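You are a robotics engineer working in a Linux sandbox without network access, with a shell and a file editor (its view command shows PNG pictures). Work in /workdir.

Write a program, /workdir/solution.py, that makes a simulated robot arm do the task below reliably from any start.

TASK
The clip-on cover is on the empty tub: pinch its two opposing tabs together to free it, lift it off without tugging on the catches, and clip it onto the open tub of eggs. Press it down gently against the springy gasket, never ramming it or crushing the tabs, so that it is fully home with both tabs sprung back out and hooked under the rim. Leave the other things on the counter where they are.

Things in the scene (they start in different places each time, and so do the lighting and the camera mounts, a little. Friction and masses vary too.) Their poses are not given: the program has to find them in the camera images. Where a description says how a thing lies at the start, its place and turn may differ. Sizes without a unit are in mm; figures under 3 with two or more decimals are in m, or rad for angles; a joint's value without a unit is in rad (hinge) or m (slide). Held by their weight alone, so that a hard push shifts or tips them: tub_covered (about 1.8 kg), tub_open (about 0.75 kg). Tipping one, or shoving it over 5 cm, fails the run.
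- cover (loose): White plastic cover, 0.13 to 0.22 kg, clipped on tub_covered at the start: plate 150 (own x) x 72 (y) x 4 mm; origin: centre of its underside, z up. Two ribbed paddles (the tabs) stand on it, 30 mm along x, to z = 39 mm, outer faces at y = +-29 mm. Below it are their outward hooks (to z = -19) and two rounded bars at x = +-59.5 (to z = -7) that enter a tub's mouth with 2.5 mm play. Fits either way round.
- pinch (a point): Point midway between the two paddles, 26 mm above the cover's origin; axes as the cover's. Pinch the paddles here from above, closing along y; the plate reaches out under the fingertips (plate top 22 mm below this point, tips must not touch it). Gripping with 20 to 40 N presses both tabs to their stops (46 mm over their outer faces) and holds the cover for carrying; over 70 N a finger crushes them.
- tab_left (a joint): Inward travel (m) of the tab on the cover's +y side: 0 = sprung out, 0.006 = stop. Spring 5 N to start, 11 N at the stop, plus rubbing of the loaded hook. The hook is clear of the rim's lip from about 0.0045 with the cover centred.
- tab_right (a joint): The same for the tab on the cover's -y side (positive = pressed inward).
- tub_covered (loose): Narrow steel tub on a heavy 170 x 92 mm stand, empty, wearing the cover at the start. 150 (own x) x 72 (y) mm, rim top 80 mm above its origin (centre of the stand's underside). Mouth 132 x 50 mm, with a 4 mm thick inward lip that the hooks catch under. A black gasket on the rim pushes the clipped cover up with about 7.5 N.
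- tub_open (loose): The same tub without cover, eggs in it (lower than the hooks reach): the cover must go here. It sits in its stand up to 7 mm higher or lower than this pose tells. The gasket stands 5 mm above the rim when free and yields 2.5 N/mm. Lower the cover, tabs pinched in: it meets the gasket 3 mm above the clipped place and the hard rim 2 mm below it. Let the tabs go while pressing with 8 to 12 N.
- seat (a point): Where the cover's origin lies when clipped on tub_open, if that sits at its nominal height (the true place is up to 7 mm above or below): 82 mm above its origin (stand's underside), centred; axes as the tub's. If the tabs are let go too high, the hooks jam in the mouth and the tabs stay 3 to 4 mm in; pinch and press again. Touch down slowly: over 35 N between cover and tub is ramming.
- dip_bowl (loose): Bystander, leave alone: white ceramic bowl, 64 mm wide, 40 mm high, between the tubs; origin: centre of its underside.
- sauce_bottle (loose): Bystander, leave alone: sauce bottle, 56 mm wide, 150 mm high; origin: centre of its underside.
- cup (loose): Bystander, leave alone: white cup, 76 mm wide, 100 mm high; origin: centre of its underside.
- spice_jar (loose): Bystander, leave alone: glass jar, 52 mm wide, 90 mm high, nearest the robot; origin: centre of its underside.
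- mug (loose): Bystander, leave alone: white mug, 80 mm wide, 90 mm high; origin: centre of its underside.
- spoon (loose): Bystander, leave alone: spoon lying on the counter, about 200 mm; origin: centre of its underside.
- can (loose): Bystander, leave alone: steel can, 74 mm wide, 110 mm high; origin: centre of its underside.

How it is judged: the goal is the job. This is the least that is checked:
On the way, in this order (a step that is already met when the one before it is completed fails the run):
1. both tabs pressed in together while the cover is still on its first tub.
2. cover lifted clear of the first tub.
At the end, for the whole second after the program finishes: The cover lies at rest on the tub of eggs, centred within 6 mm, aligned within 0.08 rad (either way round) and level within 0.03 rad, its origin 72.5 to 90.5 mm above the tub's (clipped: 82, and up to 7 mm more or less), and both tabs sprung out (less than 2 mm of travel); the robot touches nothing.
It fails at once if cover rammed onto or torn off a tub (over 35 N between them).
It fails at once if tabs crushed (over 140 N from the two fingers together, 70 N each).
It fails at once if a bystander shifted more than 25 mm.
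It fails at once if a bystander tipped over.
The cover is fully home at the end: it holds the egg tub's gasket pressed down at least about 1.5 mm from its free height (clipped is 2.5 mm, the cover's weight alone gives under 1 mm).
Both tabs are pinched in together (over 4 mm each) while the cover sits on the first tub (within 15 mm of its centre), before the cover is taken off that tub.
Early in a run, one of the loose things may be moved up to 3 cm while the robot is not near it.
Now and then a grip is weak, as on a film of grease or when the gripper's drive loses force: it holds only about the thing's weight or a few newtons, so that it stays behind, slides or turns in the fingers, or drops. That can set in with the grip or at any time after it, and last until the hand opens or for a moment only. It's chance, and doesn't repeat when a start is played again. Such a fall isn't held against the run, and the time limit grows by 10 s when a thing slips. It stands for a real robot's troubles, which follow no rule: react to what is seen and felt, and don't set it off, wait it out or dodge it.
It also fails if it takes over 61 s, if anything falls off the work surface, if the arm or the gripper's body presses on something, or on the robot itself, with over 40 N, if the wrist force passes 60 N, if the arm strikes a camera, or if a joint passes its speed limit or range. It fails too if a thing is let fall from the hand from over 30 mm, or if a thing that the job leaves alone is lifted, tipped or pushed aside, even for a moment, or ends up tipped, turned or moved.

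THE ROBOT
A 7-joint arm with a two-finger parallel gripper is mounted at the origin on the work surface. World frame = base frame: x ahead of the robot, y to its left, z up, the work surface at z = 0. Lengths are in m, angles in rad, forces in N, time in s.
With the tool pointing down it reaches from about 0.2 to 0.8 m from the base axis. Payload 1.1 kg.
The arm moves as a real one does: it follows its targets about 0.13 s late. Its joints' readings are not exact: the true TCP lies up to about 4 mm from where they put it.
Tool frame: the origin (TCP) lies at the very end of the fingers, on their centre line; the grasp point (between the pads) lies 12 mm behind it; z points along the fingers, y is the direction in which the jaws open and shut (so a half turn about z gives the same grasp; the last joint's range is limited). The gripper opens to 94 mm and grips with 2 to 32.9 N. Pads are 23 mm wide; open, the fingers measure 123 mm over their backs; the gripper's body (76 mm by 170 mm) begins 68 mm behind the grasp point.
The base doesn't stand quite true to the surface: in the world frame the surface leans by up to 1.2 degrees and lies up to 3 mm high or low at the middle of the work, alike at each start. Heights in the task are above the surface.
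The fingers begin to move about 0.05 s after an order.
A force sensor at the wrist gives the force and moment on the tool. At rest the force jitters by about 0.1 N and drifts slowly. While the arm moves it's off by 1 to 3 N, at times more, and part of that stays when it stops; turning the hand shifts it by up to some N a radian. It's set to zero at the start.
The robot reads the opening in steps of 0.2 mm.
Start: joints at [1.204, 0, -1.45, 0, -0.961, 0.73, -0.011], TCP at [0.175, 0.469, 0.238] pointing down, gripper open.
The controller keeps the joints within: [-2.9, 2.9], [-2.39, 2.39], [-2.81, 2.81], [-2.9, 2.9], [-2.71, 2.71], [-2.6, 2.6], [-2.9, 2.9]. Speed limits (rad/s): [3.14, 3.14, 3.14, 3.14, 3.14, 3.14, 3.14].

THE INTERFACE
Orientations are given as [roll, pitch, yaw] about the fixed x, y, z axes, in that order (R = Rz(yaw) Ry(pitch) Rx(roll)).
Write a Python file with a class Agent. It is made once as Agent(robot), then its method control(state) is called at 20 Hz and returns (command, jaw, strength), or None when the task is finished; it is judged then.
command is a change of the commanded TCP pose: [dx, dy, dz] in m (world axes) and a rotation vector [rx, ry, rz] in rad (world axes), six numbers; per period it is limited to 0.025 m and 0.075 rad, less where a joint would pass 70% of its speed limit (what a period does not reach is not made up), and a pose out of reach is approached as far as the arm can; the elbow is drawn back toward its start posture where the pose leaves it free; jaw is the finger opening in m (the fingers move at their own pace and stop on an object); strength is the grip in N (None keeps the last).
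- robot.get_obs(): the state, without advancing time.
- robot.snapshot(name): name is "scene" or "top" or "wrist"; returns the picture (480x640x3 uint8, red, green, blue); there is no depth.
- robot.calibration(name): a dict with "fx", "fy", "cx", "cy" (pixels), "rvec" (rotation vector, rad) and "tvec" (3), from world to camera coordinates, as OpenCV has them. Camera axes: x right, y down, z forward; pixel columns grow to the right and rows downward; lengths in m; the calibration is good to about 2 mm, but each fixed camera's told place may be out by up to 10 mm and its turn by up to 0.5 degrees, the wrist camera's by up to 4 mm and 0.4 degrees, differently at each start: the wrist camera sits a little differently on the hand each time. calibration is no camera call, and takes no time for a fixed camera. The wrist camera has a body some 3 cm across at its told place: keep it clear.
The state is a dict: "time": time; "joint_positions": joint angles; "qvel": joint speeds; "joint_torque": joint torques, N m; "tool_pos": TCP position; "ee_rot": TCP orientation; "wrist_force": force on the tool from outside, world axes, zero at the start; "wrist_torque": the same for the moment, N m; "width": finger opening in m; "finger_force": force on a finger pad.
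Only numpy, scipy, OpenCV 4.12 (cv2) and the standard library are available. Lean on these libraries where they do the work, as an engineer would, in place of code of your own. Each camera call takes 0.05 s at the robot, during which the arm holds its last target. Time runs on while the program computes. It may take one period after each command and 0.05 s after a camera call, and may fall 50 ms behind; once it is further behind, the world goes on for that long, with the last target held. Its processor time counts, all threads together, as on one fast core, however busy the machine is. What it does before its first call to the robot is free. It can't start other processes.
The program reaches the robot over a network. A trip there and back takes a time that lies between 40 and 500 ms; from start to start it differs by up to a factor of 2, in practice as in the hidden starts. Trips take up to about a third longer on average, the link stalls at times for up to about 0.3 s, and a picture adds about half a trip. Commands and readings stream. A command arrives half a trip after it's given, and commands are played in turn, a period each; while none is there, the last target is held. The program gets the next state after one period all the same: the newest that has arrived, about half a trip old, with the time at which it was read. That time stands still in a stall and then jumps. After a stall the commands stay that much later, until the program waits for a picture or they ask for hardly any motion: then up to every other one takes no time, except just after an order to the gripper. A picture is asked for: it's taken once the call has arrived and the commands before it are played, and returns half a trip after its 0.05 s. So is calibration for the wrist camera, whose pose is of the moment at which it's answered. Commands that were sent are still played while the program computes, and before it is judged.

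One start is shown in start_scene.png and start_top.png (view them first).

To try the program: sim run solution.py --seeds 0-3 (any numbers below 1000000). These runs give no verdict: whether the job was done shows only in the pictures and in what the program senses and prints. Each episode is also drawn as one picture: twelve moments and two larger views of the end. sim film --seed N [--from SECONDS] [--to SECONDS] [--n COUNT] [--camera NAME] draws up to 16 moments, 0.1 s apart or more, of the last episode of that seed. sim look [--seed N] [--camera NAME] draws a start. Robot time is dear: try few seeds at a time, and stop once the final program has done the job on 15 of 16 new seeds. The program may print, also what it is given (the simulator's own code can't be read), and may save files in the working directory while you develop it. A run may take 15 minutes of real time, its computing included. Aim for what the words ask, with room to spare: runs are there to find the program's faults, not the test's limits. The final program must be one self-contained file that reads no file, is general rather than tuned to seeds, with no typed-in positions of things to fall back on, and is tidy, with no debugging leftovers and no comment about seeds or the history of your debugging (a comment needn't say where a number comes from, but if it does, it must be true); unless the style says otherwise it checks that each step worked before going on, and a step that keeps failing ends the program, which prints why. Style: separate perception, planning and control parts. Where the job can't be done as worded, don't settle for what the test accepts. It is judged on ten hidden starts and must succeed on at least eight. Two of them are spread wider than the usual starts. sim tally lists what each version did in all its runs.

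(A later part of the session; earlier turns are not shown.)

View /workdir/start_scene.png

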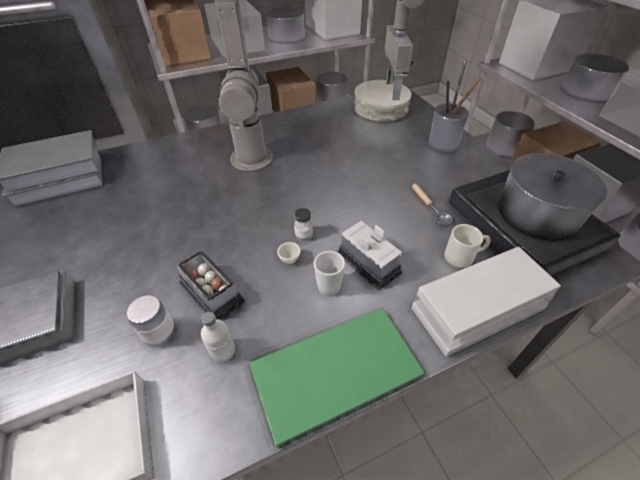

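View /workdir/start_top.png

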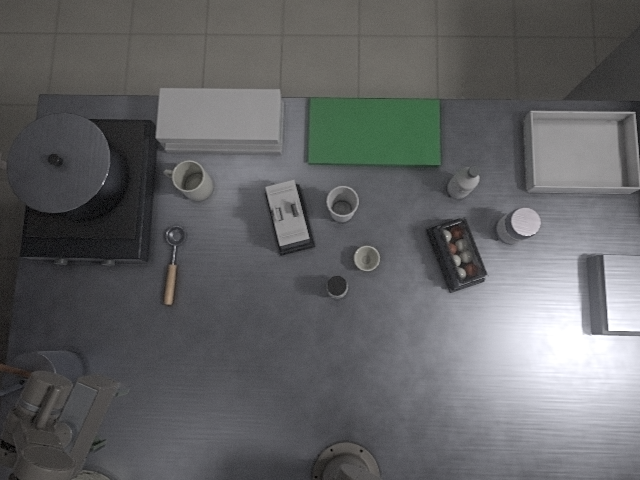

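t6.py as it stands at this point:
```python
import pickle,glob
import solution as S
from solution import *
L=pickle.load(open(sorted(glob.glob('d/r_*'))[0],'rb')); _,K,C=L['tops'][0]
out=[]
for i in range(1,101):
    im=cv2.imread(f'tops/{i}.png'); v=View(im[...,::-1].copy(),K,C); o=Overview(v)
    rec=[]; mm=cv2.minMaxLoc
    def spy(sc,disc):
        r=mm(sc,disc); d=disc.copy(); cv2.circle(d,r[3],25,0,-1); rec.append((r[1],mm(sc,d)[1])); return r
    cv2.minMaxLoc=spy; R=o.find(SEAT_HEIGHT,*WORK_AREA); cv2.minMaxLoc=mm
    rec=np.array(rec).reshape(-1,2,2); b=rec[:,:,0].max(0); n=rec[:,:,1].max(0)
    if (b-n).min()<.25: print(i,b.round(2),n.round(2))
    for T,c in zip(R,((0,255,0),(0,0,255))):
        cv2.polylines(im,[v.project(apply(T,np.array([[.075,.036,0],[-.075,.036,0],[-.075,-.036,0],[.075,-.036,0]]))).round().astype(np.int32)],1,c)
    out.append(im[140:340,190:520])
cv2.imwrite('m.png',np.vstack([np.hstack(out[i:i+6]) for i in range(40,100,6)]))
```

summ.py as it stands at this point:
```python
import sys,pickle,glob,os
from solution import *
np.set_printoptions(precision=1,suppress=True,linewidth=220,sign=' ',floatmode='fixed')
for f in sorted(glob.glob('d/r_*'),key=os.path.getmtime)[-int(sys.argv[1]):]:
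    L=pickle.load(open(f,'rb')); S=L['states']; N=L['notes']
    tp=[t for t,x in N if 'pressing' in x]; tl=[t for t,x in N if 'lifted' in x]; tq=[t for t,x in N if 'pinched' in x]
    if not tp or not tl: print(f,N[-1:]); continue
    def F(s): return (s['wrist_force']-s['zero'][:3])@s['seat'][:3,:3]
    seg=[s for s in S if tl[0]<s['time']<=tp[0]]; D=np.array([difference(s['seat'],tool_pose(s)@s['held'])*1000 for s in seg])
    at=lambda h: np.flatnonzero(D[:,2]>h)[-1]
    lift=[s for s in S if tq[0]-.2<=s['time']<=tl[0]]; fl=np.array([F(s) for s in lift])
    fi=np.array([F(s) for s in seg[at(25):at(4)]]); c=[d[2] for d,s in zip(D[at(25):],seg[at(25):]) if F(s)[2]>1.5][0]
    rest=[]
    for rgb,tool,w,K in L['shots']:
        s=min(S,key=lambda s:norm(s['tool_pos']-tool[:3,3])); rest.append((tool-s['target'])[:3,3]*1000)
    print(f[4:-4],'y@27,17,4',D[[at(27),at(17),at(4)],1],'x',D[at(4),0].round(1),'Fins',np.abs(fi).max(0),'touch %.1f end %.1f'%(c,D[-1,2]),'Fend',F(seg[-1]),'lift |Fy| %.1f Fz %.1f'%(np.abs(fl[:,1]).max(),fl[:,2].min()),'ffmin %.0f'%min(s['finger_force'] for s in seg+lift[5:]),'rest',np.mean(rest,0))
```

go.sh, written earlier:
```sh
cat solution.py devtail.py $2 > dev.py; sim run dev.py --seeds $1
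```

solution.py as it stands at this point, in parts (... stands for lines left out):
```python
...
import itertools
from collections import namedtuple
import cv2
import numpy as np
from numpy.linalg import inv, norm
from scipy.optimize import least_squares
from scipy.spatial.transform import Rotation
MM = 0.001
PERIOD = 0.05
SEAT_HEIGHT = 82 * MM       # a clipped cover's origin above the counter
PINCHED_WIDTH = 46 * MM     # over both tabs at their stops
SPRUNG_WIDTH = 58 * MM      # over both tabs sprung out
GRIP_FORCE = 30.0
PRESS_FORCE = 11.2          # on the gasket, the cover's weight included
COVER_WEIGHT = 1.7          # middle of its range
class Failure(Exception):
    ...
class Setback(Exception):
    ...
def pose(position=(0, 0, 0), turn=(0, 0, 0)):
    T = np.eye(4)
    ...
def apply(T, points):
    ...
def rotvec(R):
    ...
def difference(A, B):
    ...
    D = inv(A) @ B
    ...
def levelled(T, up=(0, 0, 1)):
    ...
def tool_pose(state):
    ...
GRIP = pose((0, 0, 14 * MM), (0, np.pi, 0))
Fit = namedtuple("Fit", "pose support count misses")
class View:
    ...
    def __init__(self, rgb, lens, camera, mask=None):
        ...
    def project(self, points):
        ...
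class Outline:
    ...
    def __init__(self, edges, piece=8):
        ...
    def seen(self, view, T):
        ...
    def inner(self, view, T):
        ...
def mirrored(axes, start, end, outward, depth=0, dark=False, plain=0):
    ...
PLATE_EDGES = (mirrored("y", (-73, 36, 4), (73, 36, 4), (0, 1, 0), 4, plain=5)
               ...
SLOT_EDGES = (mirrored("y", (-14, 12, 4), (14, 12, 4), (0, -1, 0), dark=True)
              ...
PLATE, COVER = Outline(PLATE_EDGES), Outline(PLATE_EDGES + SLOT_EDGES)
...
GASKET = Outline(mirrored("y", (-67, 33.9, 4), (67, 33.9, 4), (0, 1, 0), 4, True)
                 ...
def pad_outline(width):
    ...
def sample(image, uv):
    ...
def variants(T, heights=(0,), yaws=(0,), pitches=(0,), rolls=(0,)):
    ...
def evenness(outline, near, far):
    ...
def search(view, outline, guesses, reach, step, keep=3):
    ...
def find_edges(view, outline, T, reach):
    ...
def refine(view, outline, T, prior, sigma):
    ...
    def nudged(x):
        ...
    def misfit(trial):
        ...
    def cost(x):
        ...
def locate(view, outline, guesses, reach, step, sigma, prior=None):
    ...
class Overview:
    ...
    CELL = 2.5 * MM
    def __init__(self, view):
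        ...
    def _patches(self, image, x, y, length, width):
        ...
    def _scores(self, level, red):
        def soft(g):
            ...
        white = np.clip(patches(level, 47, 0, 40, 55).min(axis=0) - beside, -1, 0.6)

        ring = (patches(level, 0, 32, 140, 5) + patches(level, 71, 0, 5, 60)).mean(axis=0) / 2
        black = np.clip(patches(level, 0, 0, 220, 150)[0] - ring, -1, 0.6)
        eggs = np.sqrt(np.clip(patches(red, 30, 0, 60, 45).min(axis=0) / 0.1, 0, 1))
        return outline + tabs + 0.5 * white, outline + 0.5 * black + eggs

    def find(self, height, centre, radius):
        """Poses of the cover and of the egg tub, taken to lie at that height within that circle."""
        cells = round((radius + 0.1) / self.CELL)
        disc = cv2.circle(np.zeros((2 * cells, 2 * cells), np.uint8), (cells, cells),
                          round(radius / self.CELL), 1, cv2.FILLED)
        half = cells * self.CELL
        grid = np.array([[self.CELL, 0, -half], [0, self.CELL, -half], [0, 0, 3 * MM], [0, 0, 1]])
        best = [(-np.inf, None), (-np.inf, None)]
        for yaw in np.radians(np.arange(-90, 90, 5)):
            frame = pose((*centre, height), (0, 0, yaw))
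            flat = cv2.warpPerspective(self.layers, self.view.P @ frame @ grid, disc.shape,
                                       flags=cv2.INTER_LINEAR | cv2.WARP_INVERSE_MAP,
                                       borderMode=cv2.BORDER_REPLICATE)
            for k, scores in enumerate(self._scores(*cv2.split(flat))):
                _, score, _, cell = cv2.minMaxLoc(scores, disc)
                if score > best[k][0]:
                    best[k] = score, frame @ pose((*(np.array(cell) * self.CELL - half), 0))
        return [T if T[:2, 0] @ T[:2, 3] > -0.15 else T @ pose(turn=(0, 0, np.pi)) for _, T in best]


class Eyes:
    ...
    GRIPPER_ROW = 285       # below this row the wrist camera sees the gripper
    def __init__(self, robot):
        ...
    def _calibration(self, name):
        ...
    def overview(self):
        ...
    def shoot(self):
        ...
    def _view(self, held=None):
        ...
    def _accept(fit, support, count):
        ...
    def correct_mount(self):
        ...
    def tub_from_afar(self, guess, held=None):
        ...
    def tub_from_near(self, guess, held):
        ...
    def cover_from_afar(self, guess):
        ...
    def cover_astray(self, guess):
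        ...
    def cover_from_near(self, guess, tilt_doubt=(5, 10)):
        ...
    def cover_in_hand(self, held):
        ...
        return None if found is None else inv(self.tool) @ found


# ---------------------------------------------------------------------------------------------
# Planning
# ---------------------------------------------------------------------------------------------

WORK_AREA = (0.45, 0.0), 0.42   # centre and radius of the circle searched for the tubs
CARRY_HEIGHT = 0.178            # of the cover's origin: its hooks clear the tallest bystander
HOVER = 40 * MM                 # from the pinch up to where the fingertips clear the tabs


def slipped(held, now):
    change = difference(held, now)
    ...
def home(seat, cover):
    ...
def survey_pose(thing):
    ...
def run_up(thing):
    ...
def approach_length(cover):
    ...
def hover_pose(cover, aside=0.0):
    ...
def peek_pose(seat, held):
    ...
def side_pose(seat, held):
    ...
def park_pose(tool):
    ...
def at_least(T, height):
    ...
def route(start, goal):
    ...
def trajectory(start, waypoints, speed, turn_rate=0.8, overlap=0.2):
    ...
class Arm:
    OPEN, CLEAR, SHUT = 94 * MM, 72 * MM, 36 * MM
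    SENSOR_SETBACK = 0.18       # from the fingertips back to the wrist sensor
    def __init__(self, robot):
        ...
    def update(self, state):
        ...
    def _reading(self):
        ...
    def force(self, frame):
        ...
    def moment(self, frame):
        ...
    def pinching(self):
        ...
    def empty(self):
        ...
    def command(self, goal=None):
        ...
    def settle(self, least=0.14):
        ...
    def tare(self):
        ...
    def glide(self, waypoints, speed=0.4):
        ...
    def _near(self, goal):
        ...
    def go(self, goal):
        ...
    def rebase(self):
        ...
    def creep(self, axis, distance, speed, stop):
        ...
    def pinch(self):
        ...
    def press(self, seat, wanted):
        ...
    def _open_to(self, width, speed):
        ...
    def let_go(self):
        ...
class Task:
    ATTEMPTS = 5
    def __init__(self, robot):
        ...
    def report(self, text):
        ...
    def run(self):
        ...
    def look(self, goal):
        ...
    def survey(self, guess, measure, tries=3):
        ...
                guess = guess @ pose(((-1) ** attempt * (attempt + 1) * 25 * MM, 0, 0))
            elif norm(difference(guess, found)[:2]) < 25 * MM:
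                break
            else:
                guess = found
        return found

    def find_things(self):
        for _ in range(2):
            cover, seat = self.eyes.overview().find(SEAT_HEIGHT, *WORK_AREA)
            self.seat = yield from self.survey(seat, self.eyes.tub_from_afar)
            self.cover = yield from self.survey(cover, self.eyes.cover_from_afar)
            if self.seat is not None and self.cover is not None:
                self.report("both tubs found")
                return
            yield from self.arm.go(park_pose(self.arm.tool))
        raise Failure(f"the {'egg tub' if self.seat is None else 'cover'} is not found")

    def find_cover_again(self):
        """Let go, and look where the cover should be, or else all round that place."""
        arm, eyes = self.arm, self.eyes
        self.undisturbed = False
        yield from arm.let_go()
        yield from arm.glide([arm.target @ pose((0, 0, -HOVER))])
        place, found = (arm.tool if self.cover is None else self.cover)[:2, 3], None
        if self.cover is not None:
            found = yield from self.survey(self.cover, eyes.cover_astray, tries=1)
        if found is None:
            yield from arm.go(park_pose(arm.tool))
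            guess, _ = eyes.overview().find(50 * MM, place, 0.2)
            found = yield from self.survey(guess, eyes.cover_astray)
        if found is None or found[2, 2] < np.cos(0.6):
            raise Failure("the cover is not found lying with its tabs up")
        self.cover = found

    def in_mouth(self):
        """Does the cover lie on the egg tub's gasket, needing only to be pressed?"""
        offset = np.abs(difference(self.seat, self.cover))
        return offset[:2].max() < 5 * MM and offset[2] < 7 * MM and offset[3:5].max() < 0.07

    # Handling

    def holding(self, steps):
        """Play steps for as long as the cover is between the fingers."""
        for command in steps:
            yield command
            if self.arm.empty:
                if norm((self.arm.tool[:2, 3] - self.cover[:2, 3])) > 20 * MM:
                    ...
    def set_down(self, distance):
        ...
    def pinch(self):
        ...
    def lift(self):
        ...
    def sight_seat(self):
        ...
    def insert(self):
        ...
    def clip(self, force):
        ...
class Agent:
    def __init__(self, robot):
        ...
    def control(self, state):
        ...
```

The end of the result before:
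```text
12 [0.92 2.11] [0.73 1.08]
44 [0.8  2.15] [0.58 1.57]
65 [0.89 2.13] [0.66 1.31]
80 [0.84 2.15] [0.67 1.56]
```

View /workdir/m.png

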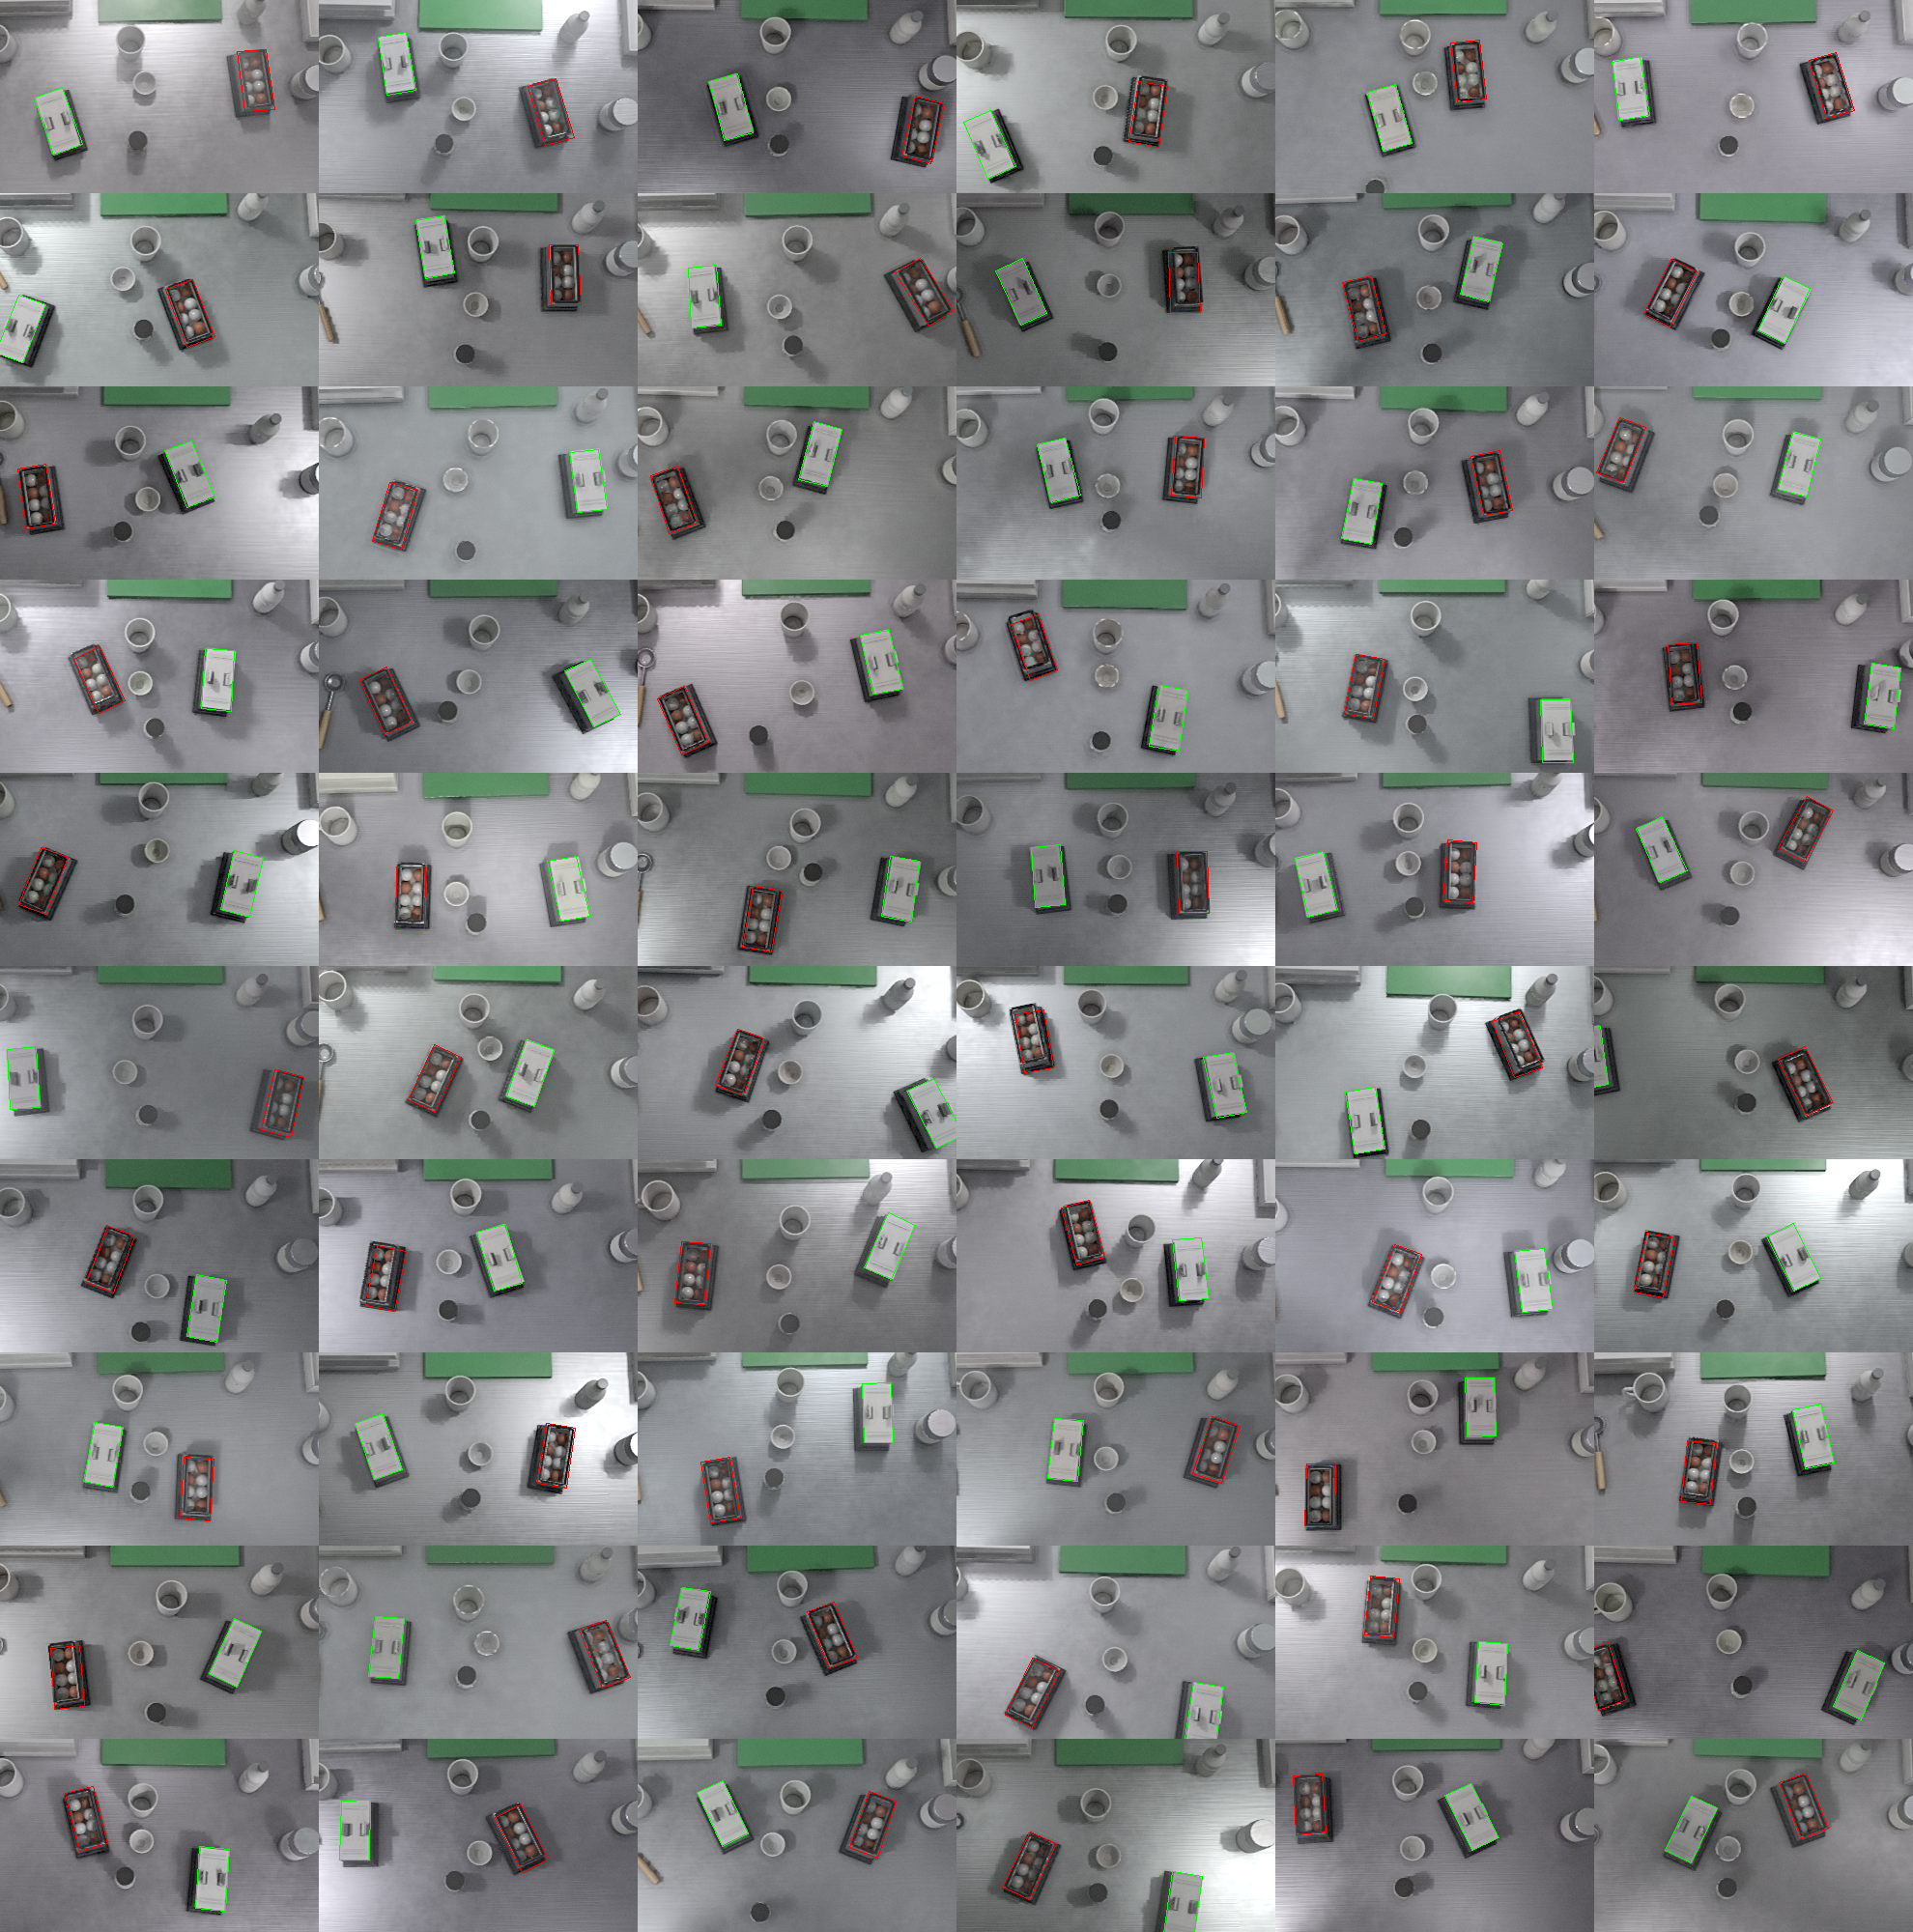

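```bash
cd /workdir; python3 - <<'E'
s=open('solution.py').read()
def rep(a,b,n=1):
    global s
    assert s.count(a)==n,(a,s.count(a)); s=s.replace(a,b)
rep("(0.45, 0.0), 0.42 ","(0.50, 0.0), 0.47 ")
rep('''    def find(self, height, centre, radius):
        """Poses of the cover and of the egg tub, taken to lie at that height within that circle."""
''','''    def find(self, height, centre, radius, rejected=()):
        """Poses of the cover and of the egg tub, taken to lie at that height within that circle,
        and not at any of the rejected poses."""
''')
rep('''            for k, scores in enumerate(self._scores(*cv2.split(flat))):
                _, score, _, cell = cv2.minMaxLoc(scores, disc)
''','''            allowed = disc.copy()
            for T in rejected:
                cell = (difference(frame, T)[:2] + half) / self.CELL
                cv2.circle(allowed, cell.round().astype(int).tolist(), round(40 * MM / self.CELL), 0, cv2.FILLED)
            for k, scores in enumerate(self._scores(*cv2.split(flat))):
                _, score, _, cell = cv2.minMaxLoc(scores, allowed)
''')
a=s.index("    def find_things"); b=s.index("    def in_mouth")
s=s[:a]+'''    def find_things(self):
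        eyes, rejected = self.eyes, []
        overview = eyes.overview()
        for _ in range(3):
            cover, seat = overview.find(SEAT_HEIGHT, *WORK_AREA, rejected)
            if self.seat is None:
                self.seat = yield from self.survey(seat, eyes.tub_from_afar)
            if self.cover is None:
                self.cover = yield from self.survey(cover, eyes.cover_from_afar)
            if self.seat is not None and self.cover is not None:
                self.report("both tubs found")
                return
            rejected += [guess for guess, found in ((cover, self.cover), (seat, self.seat)) if found is None]
        raise Failure(f"the {'egg tub' if self.seat is None else 'cover'} is not found")

    def find_cover_again(self):
        """Let go, and look where the cover should be, or else all round that place."""
        arm, eyes = self.arm, self.eyes
        self.undisturbed = False
        yield from arm.let_go()
        yield from arm.glide([at_least(arm.target @ pose((0, 0, -HOVER)), 0.14)])
        place, found, rejected = (arm.tool if self.cover is None else self.cover)[:2, 3], None, []
        if self.cover is not None:
            found = yield from self.survey(self.cover, eyes.cover_astray, tries=1)
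        if found is None:
            yield from arm.go(park_pose(arm.tool))
            overview = eyes.overview()
        while found is None and len(rejected) < 3:
            guess, _ = overview.find(50 * MM, place, 0.22, rejected)
            found = yield from self.survey(guess, eyes.cover_astray, tries=2)
            rejected.append(guess)
        if found is None or found[2, 2] < np.cos(0.6):
            raise Failure("the cover is not found lying with its tabs up")
        self.cover = found

'''+s[b:]
open('solution.py','w').write(s)
E
python3 t6.py; sh go.sh 16-23 | grep -v -e drawn -e peaks; python3 summ.py 8
```

```text
12 [0.92 2.09] [0.74 1.07]
29 [0.92 2.15] [0.71 1.6 ]
44 [0.81 2.12] [0.61 1.57]
49 [0.81 2.01] [0.64 1.48]
61 [0.94 2.2 ] [0.71 1.39]
65 [0.89 2.15] [0.66 1.3 ]
80 [0.83 2.15] [0.66 1.53]
85 [0.9  1.76] [0.67 1.05]
92 [1.03 1.99] [0.79 1.53]
seed 16: ran (22.12 s, 1.07 s of it while the program computed)
  printed:
       mount True [ 2.3  1.2 -2.3  0.  -0.   0.5]
       tub_from_afar OK [441.4 285.3  84.6  -0.4  -1.  312.5] 1.00 90
       cover_from_afar OK [ 435.7 -144.8   85.8   -4.3    2.8 -144.2] 0.91 60
      5.0 s  both tubs found
       cover_from_near OK [ 436.2 -143.6   86.1   -5.7    3.  -141.7] 1.00 28
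      9.8 s  tabs pinched
       cover_in_hand OK [ 0.3 -0.5 -0.6  0.1  1.4 -2.7] 0.88 18
     11.2 s  cover lifted
       cover_in_hand OK [ 0.2 -0.6 -1.1  0.1  1.6 -0.6] 1.00 20
       tub_from_near OK [441.  286.1  85.4  -3.7   5.1 313.1] 1.00 20
     18.8 s  pressing with 10.5 N
       cover_from_near OK [441.  285.6  83.7  -4.   -3.9 313.7] 0.90 26
     20.6 s  done: the cover is clipped on the egg tub
    log d/r_2316390.pkl
seed 17: ran (46.63 s, 2.94 s of it while the program computed)
  printed:
       mount True [-2.6  1.  -3.2  0.   0.   1.6]
       tub_from_afar OK [ 517.8 -160.4   92.7   -0.7   -0.8   91.4] 0.83 81
       cover_from_afar OK [ 504.5  116.8   83.5   -2.4   -8.5 -126.4] 0.91 60
      5.4 s  both tubs found
       cover_from_near OK [ 504.4  117.7   82.8   -1.6  -15.9 -124.3] 0.91 30
      9.8 s  tabs pinched
       cover_in_hand OK [  0.1  -5.5 -25.9   0.1 -54.    1. ] 0.56 16
     13.5 s  setback: the cover slid in the fingers
       cover_astray OK [ 504.2  116.7   84.4  -28.2   -5.7 -127.3] 1.00 64
       cover_from_near OK [ 504.5  117.7   83.9   13.7  -27.7 -125.8] 0.90 30
     20.8 s  tabs pinched
       cover_in_hand OK [ -0.1   4.5 -23.4   0.3  67.4   3.1] 0.69 18
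     24.4 s  setback: the cover slid in the fingers
       cover_astray OK [ 504.3  115.3   85.3  -15.9  -14.5 -130. ] 1.00 64
       cover_from_near OK [ 504.1  116.6   83.7   14.6  -27.8 -129.3] 0.90 30
     31.9 s  tabs pinched
       cover_in_hand OK [ 0.1 -0.2 -0.7  0.3  1.7 -1. ] 0.64 16
     33.3 s  cover lifted
       cover_in_hand OK [ 0.1 -0.4 -0.9  0.3  1.9 -0. ] 0.79 18
       tub_from_near None
     35.4 s  the egg tub is not where it was seen: looking again
       tub_from_afar OK [ 517.9 -177.    94.3   -9.5  -14.9   97.2] 1.00 90
       cover_in_hand OK [ 0.1 -0.4 -0.9  0.3  2.  -0.4] 0.79 19
       tub_from_near OK [ 518.3 -176.4   92.5   -5.1  -15.2   96.9] 1.00 20
     43.4 s  pressing with 10.7 N
       cover_from_near OK [ 518.3 -176.7   93.6   -4.7    9.1   96.8] 0.90 29
     45.1 s  done: the cover is clipped on the egg tub
    log d/r_2680946.pkl
seed 18: ran (22.32 s, 1.09 s of it while the program computed)
  printed:
       mount True [ 1.8  0.2 -4.   0.   0.   0.8]
       tub_from_afar OK [425.7 130.8  87.2   0.4  -0.8  60.9] 0.98 89
       cover_from_afar OK [ 642.9 -260.5   86.7   -1.    -8.3 -383.6] 0.95 62
      5.5 s  both tubs found
       cover_from_near OK [ 643.9 -259.7   86.5   -1.    -5.9 -384.7] 0.80 25
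     10.0 s  tabs pinched
       cover_in_hand OK [ -0.2  -0.7  -3.8   0.  -51.    1.8] 0.92 19
     11.4 s  cover lifted
       cover_in_hand OK [-0.6 -0.5 -0.3  0.1  8.2 -0.7] 1.00 20
       tub_from_near OK [425.2 131.5  88.1  -3.5  -4.8  64.3] 1.00 22
     19.0 s  pressing with 10.6 N
       cover_from_near OK [425.1 131.2  88.5  -3.4   5.7  65.4] 0.80 26
     20.8 s  done: the cover is clipped on the egg tub
    log d/r_2227042.pkl
seed 19: ran (25.76 s, 1.32 s of it while the program computed)
  printed:
       mount True [ 0.5  3.  -1.6  0.  -0.   0.9]
       tub_from_afar OK [430.  318.   82.1  -0.3  -1.2  24.9] 0.75 81
       cover_from_afar OK [ 405.9 -172.2   85.4   -1.3   -7.8 -405.2] 0.95 63
      5.8 s  both tubs found
       cover_from_near OK [ 405.3 -171.1   85.    -2.2   -3.  -403.1] 0.94 27
      9.9 s  tabs pinched
       cover_in_hand OK [ 0.2 -1.  -0.8  0.3  1.6  1.5] 0.93 21
     11.3 s  cover lifted
       cover_in_hand OK [ 0.1 -1.  -1.1  0.3  1.7 -2.6] 0.88 21
       tub_from_near None
     14.3 s  the egg tub is not where it was seen: looking again
       tub_from_afar OK [448.8 330.   80.3  -4.   -2.8  27.8] 1.00 90
       cover_in_hand OK [ 0.1 -1.  -1.1  0.3  1.6 -1.6] 1.00 22
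       tub_from_near OK [447.1 331.2  82.7  -3.3  -1.8  27. ] 1.00 20
     22.5 s  pressing with 10.8 N
       cover_from_near OK [448.2 331.4  81.1  -4.6 -10.6  27.8] 0.80 28
     24.2 s  done: the cover is clipped on the egg tub
    log d/r_2489919.pkl
seed 20: ran (21.63 s, 1.07 s of it while the program computed)
  printed:
       mount True [-0.6  0.7 -3.2 -0.   0.  -1.3]
       tub_from_afar OK [417.8 281.   73.9  -0.3  -0.3 432.1] 0.92 88
       cover_from_afar OK [ 510.5 -213.8   85.3   -4.4    0.4   15. ] 0.85 58
      5.0 s  both tubs found
       cover_from_near OK [ 511.1 -213.    85.4   -6.1   -0.9   14.3] 0.95 31
      9.3 s  tabs pinched
       cover_in_hand OK [ 0.5 -0.6 -0.5  0.6  1.3  1.6] 0.93 21
     10.6 s  cover lifted
       cover_in_hand OK [-0.1 -0.4 -0.8  0.6  1.5 -3.3] 0.86 20
       tub_from_near OK [418.  281.5  74.7  -6.    1.7 433.7] 1.00 21
     18.4 s  pressing with 10.5 N
       cover_from_near OK [418.4 281.3  75.5  -5.4  21.8 434.9] 0.95 31
     20.1 s  done: the cover is clipped on the egg tub
    log d/r_2548025.pkl
seed 21: ran (23.27 s, 1.27 s of it while the program computed)
  printed:
       mount True [-1.2  0.4 -1.3  0.  -0.   0.5]
       tub_from_afar OK [ 514.8 -140.    82.9   -0.7   -0.5 -352.7] 0.79 77
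       tub_from_afar OK [ 514.7 -140.1   81.7   -1.1   -1.4 -353.1] 0.83 86
       cover_from_afar OK [ 595.7  179.6   83.3   -2.9   -9.6 -373.3] 0.90 58
      6.9 s  both tubs found
       cover_from_near OK [ 595.6  180.3   83.4   -1.2   -1.1 -372.5] 0.90 30
     11.4 s  tabs pinched
       cover_in_hand OK [-0.8 -0.4 -1.   0.3  1.9 -0.3] 0.93 21
     12.8 s  cover lifted
       cover_in_hand OK [-0.7 -0.3 -0.9  0.3  1.8 -1.3] 0.93 21
       tub_from_near OK [ 514.8 -138.9   83.2   -1.3   -1.  -351.6] 1.00 20
     19.9 s  pressing with 10.7 N
       cover_from_near OK [ 514.8 -139.2   82.7   -1.1    5.3 -352.3] 0.80 27
     21.7 s  done: the cover is clipped on the egg tub
    log d/r_2763245.pkl
seed 22: ran (24.61 s, 1.39 s of it while the program computed)
  printed:
       mount True [ 1.5 -0.   1.2 -0.  -0.  -0.9]
       tub_from_afar OK [413.8 166.5  80.9  -0.1  -0.5 299.9] 1.00 90
       cover_from_afar OK [ 554.6 -128.4   87.2   -4.7   -6.5  134.9] 0.93 61
      4.6 s  both tubs found
       cover_from_near OK [ 554.4 -127.1   86.    -4.4   -3.2  136. ] 0.70 28
      9.5 s  tabs pinched
       cover_in_hand OK [-0.6 -0.2 -0.5  0.8  1.3  0.6] 1.00 22
     10.9 s  cover lifted
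       cover_in_hand OK [-0.6 -0.6 -1.   0.8  1.5  1.6] 0.88 21
       tub_from_near FAIL [417.  164.7  78.8  -4.9  -2.4 300.9] 0.42 13
     13.2 s  the egg tub is not where it was seen: looking again
       tub_from_afar OK [430.7 155.7  80.7  -5.4  -2.6 300.3] 1.00 67
       cover_in_hand OK [-0.7 -0.5 -1.5  0.8  1.7  2.7] 0.88 21
       tub_from_near OK [430.3 156.8  81.5  -4.9  -2.4 301.4] 1.00 20
     21.3 s  pressing with 10.7 N
       cover_from_near OK [430.5 156.3  79.7  -6.2 -12.  302.7] 0.80 29
     23.1 s  done: the cover is clipped on the egg tub
    log d/r_2808800.pkl
seed 23: ran (23.86 s, 1.23 s of it while the program computed)
  printed:
       mount True [ 1.1  0.3 -4.1 -0.   0.  -1.1]
       tub_from_afar OK [ 539.4 -275.5   86.1   -0.5   -0.4 -262.5] 0.75 84
       cover_from_afar OK [ 643.8  262.2   81.3   -5.9   -3.4 -356.9] 0.91 60
      6.5 s  both tubs found
       cover_from_near OK [ 644.   263.1   82.    -5.6    0.1 -356.9] 0.90 27
     10.9 s  tabs pinched
       cover_in_hand OK [-0.  -0.6 -1.4  0.   4.7 -0.6] 0.62 19
     12.3 s  cover lifted
       cover_in_hand OK [-0.4 -0.3 -1.1  0.   4.4 -1.5] 1.00 20
       tub_from_near OK [ 540.2 -274.5   86.5   -5.5    0.6 -261.9] 1.00 22
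     20.6 s  pressing with 10.7 N
       cover_from_near OK [ 540.5 -275.    86.3   -5.6    8.2 -262.6] 0.80 26
     22.3 s  done: the cover is clipped on the egg tub
    log d/r_2971728.pkl
8 run
2227042 y@27,17,4 [-0.0 -0.0 -0.0] x -0.0 Fins [ 0.5  0.6  0.5] touch 2.4 end -1.6 Fend [-2.1 -1.0 10.6] lift |Fy| 2.8 Fz -2.3 ffmin 30 rest [-2.0 -0.2  0.8]
2316390 y@27,17,4 [ 0.3 -0.2 -0.2] x -0.2 Fins [ 0.4  0.5  0.7] touch 0.8 end -2.8 Fend [-2.8 -1.3 10.5] lift |Fy| 1.7 Fz -2.7 ffmin 30 rest [-0.7 -0.1 -0.7]
2489919 y@27,17,4 [ 0.2  0.1  0.1] x 0.1 Fins [ 0.5  0.5  0.6] touch 0.6 end -3.2 Fend [-2.2 -2.2 10.8] lift |Fy| 1.8 Fz -2.5 ffmin 30 rest [ 0.1  0.5 -0.7]
2548025 y@27,17,4 [-0.1 -0.1 -0.2] x -0.2 Fins [ 0.5  0.6  0.4] touch 1.5 end -2.1 Fend [-3.0  0.1 10.5] lift |Fy| 3.0 Fz -2.3 ffmin 30 rest [-0.2 -1.0 -0.2]
2680946 y@27,17,4 [ 0.3  0.3  0.4] x 0.1 Fins [ 0.4  0.4  0.5] touch 2.0 end -1.7 Fend [-2.9  1.3 10.7] lift |Fy| 4.4 Fz -2.5 ffmin 0 rest [-0.4  1.5  0.9]
2763245 y@27,17,4 [ 0.1  0.1  0.1] x -0.2 Fins [ 0.4  0.6  0.7] touch 1.5 end -2.3 Fend [-2.2 -0.6 10.7] lift |Fy| 1.6 Fz -2.3 ffmin 30 rest [-0.8 -0.8  0.6]
2808800 y@27,17,4 [-0.2 -0.2 -0.2] x -0.1 Fins [ 0.5  0.7  0.5] touch 0.6 end -3.0 Fend [-2.6 -0.7 10.7] lift |Fy| 3.2 Fz -2.3 ffmin 30 rest [-0.7 -1.9  0.5]
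2971728 y@27,17,4 [ 0.3  0.4  0.5] x -0.0 Fins [ 0.6  0.4  0.6] touch 2.4 end -1.7 Fend [-2.1  2.0 10.7] lift |Fy| 1.3 Fz -2.2 ffmin 30 rest [ 0.2  1.5 -1.9]
```

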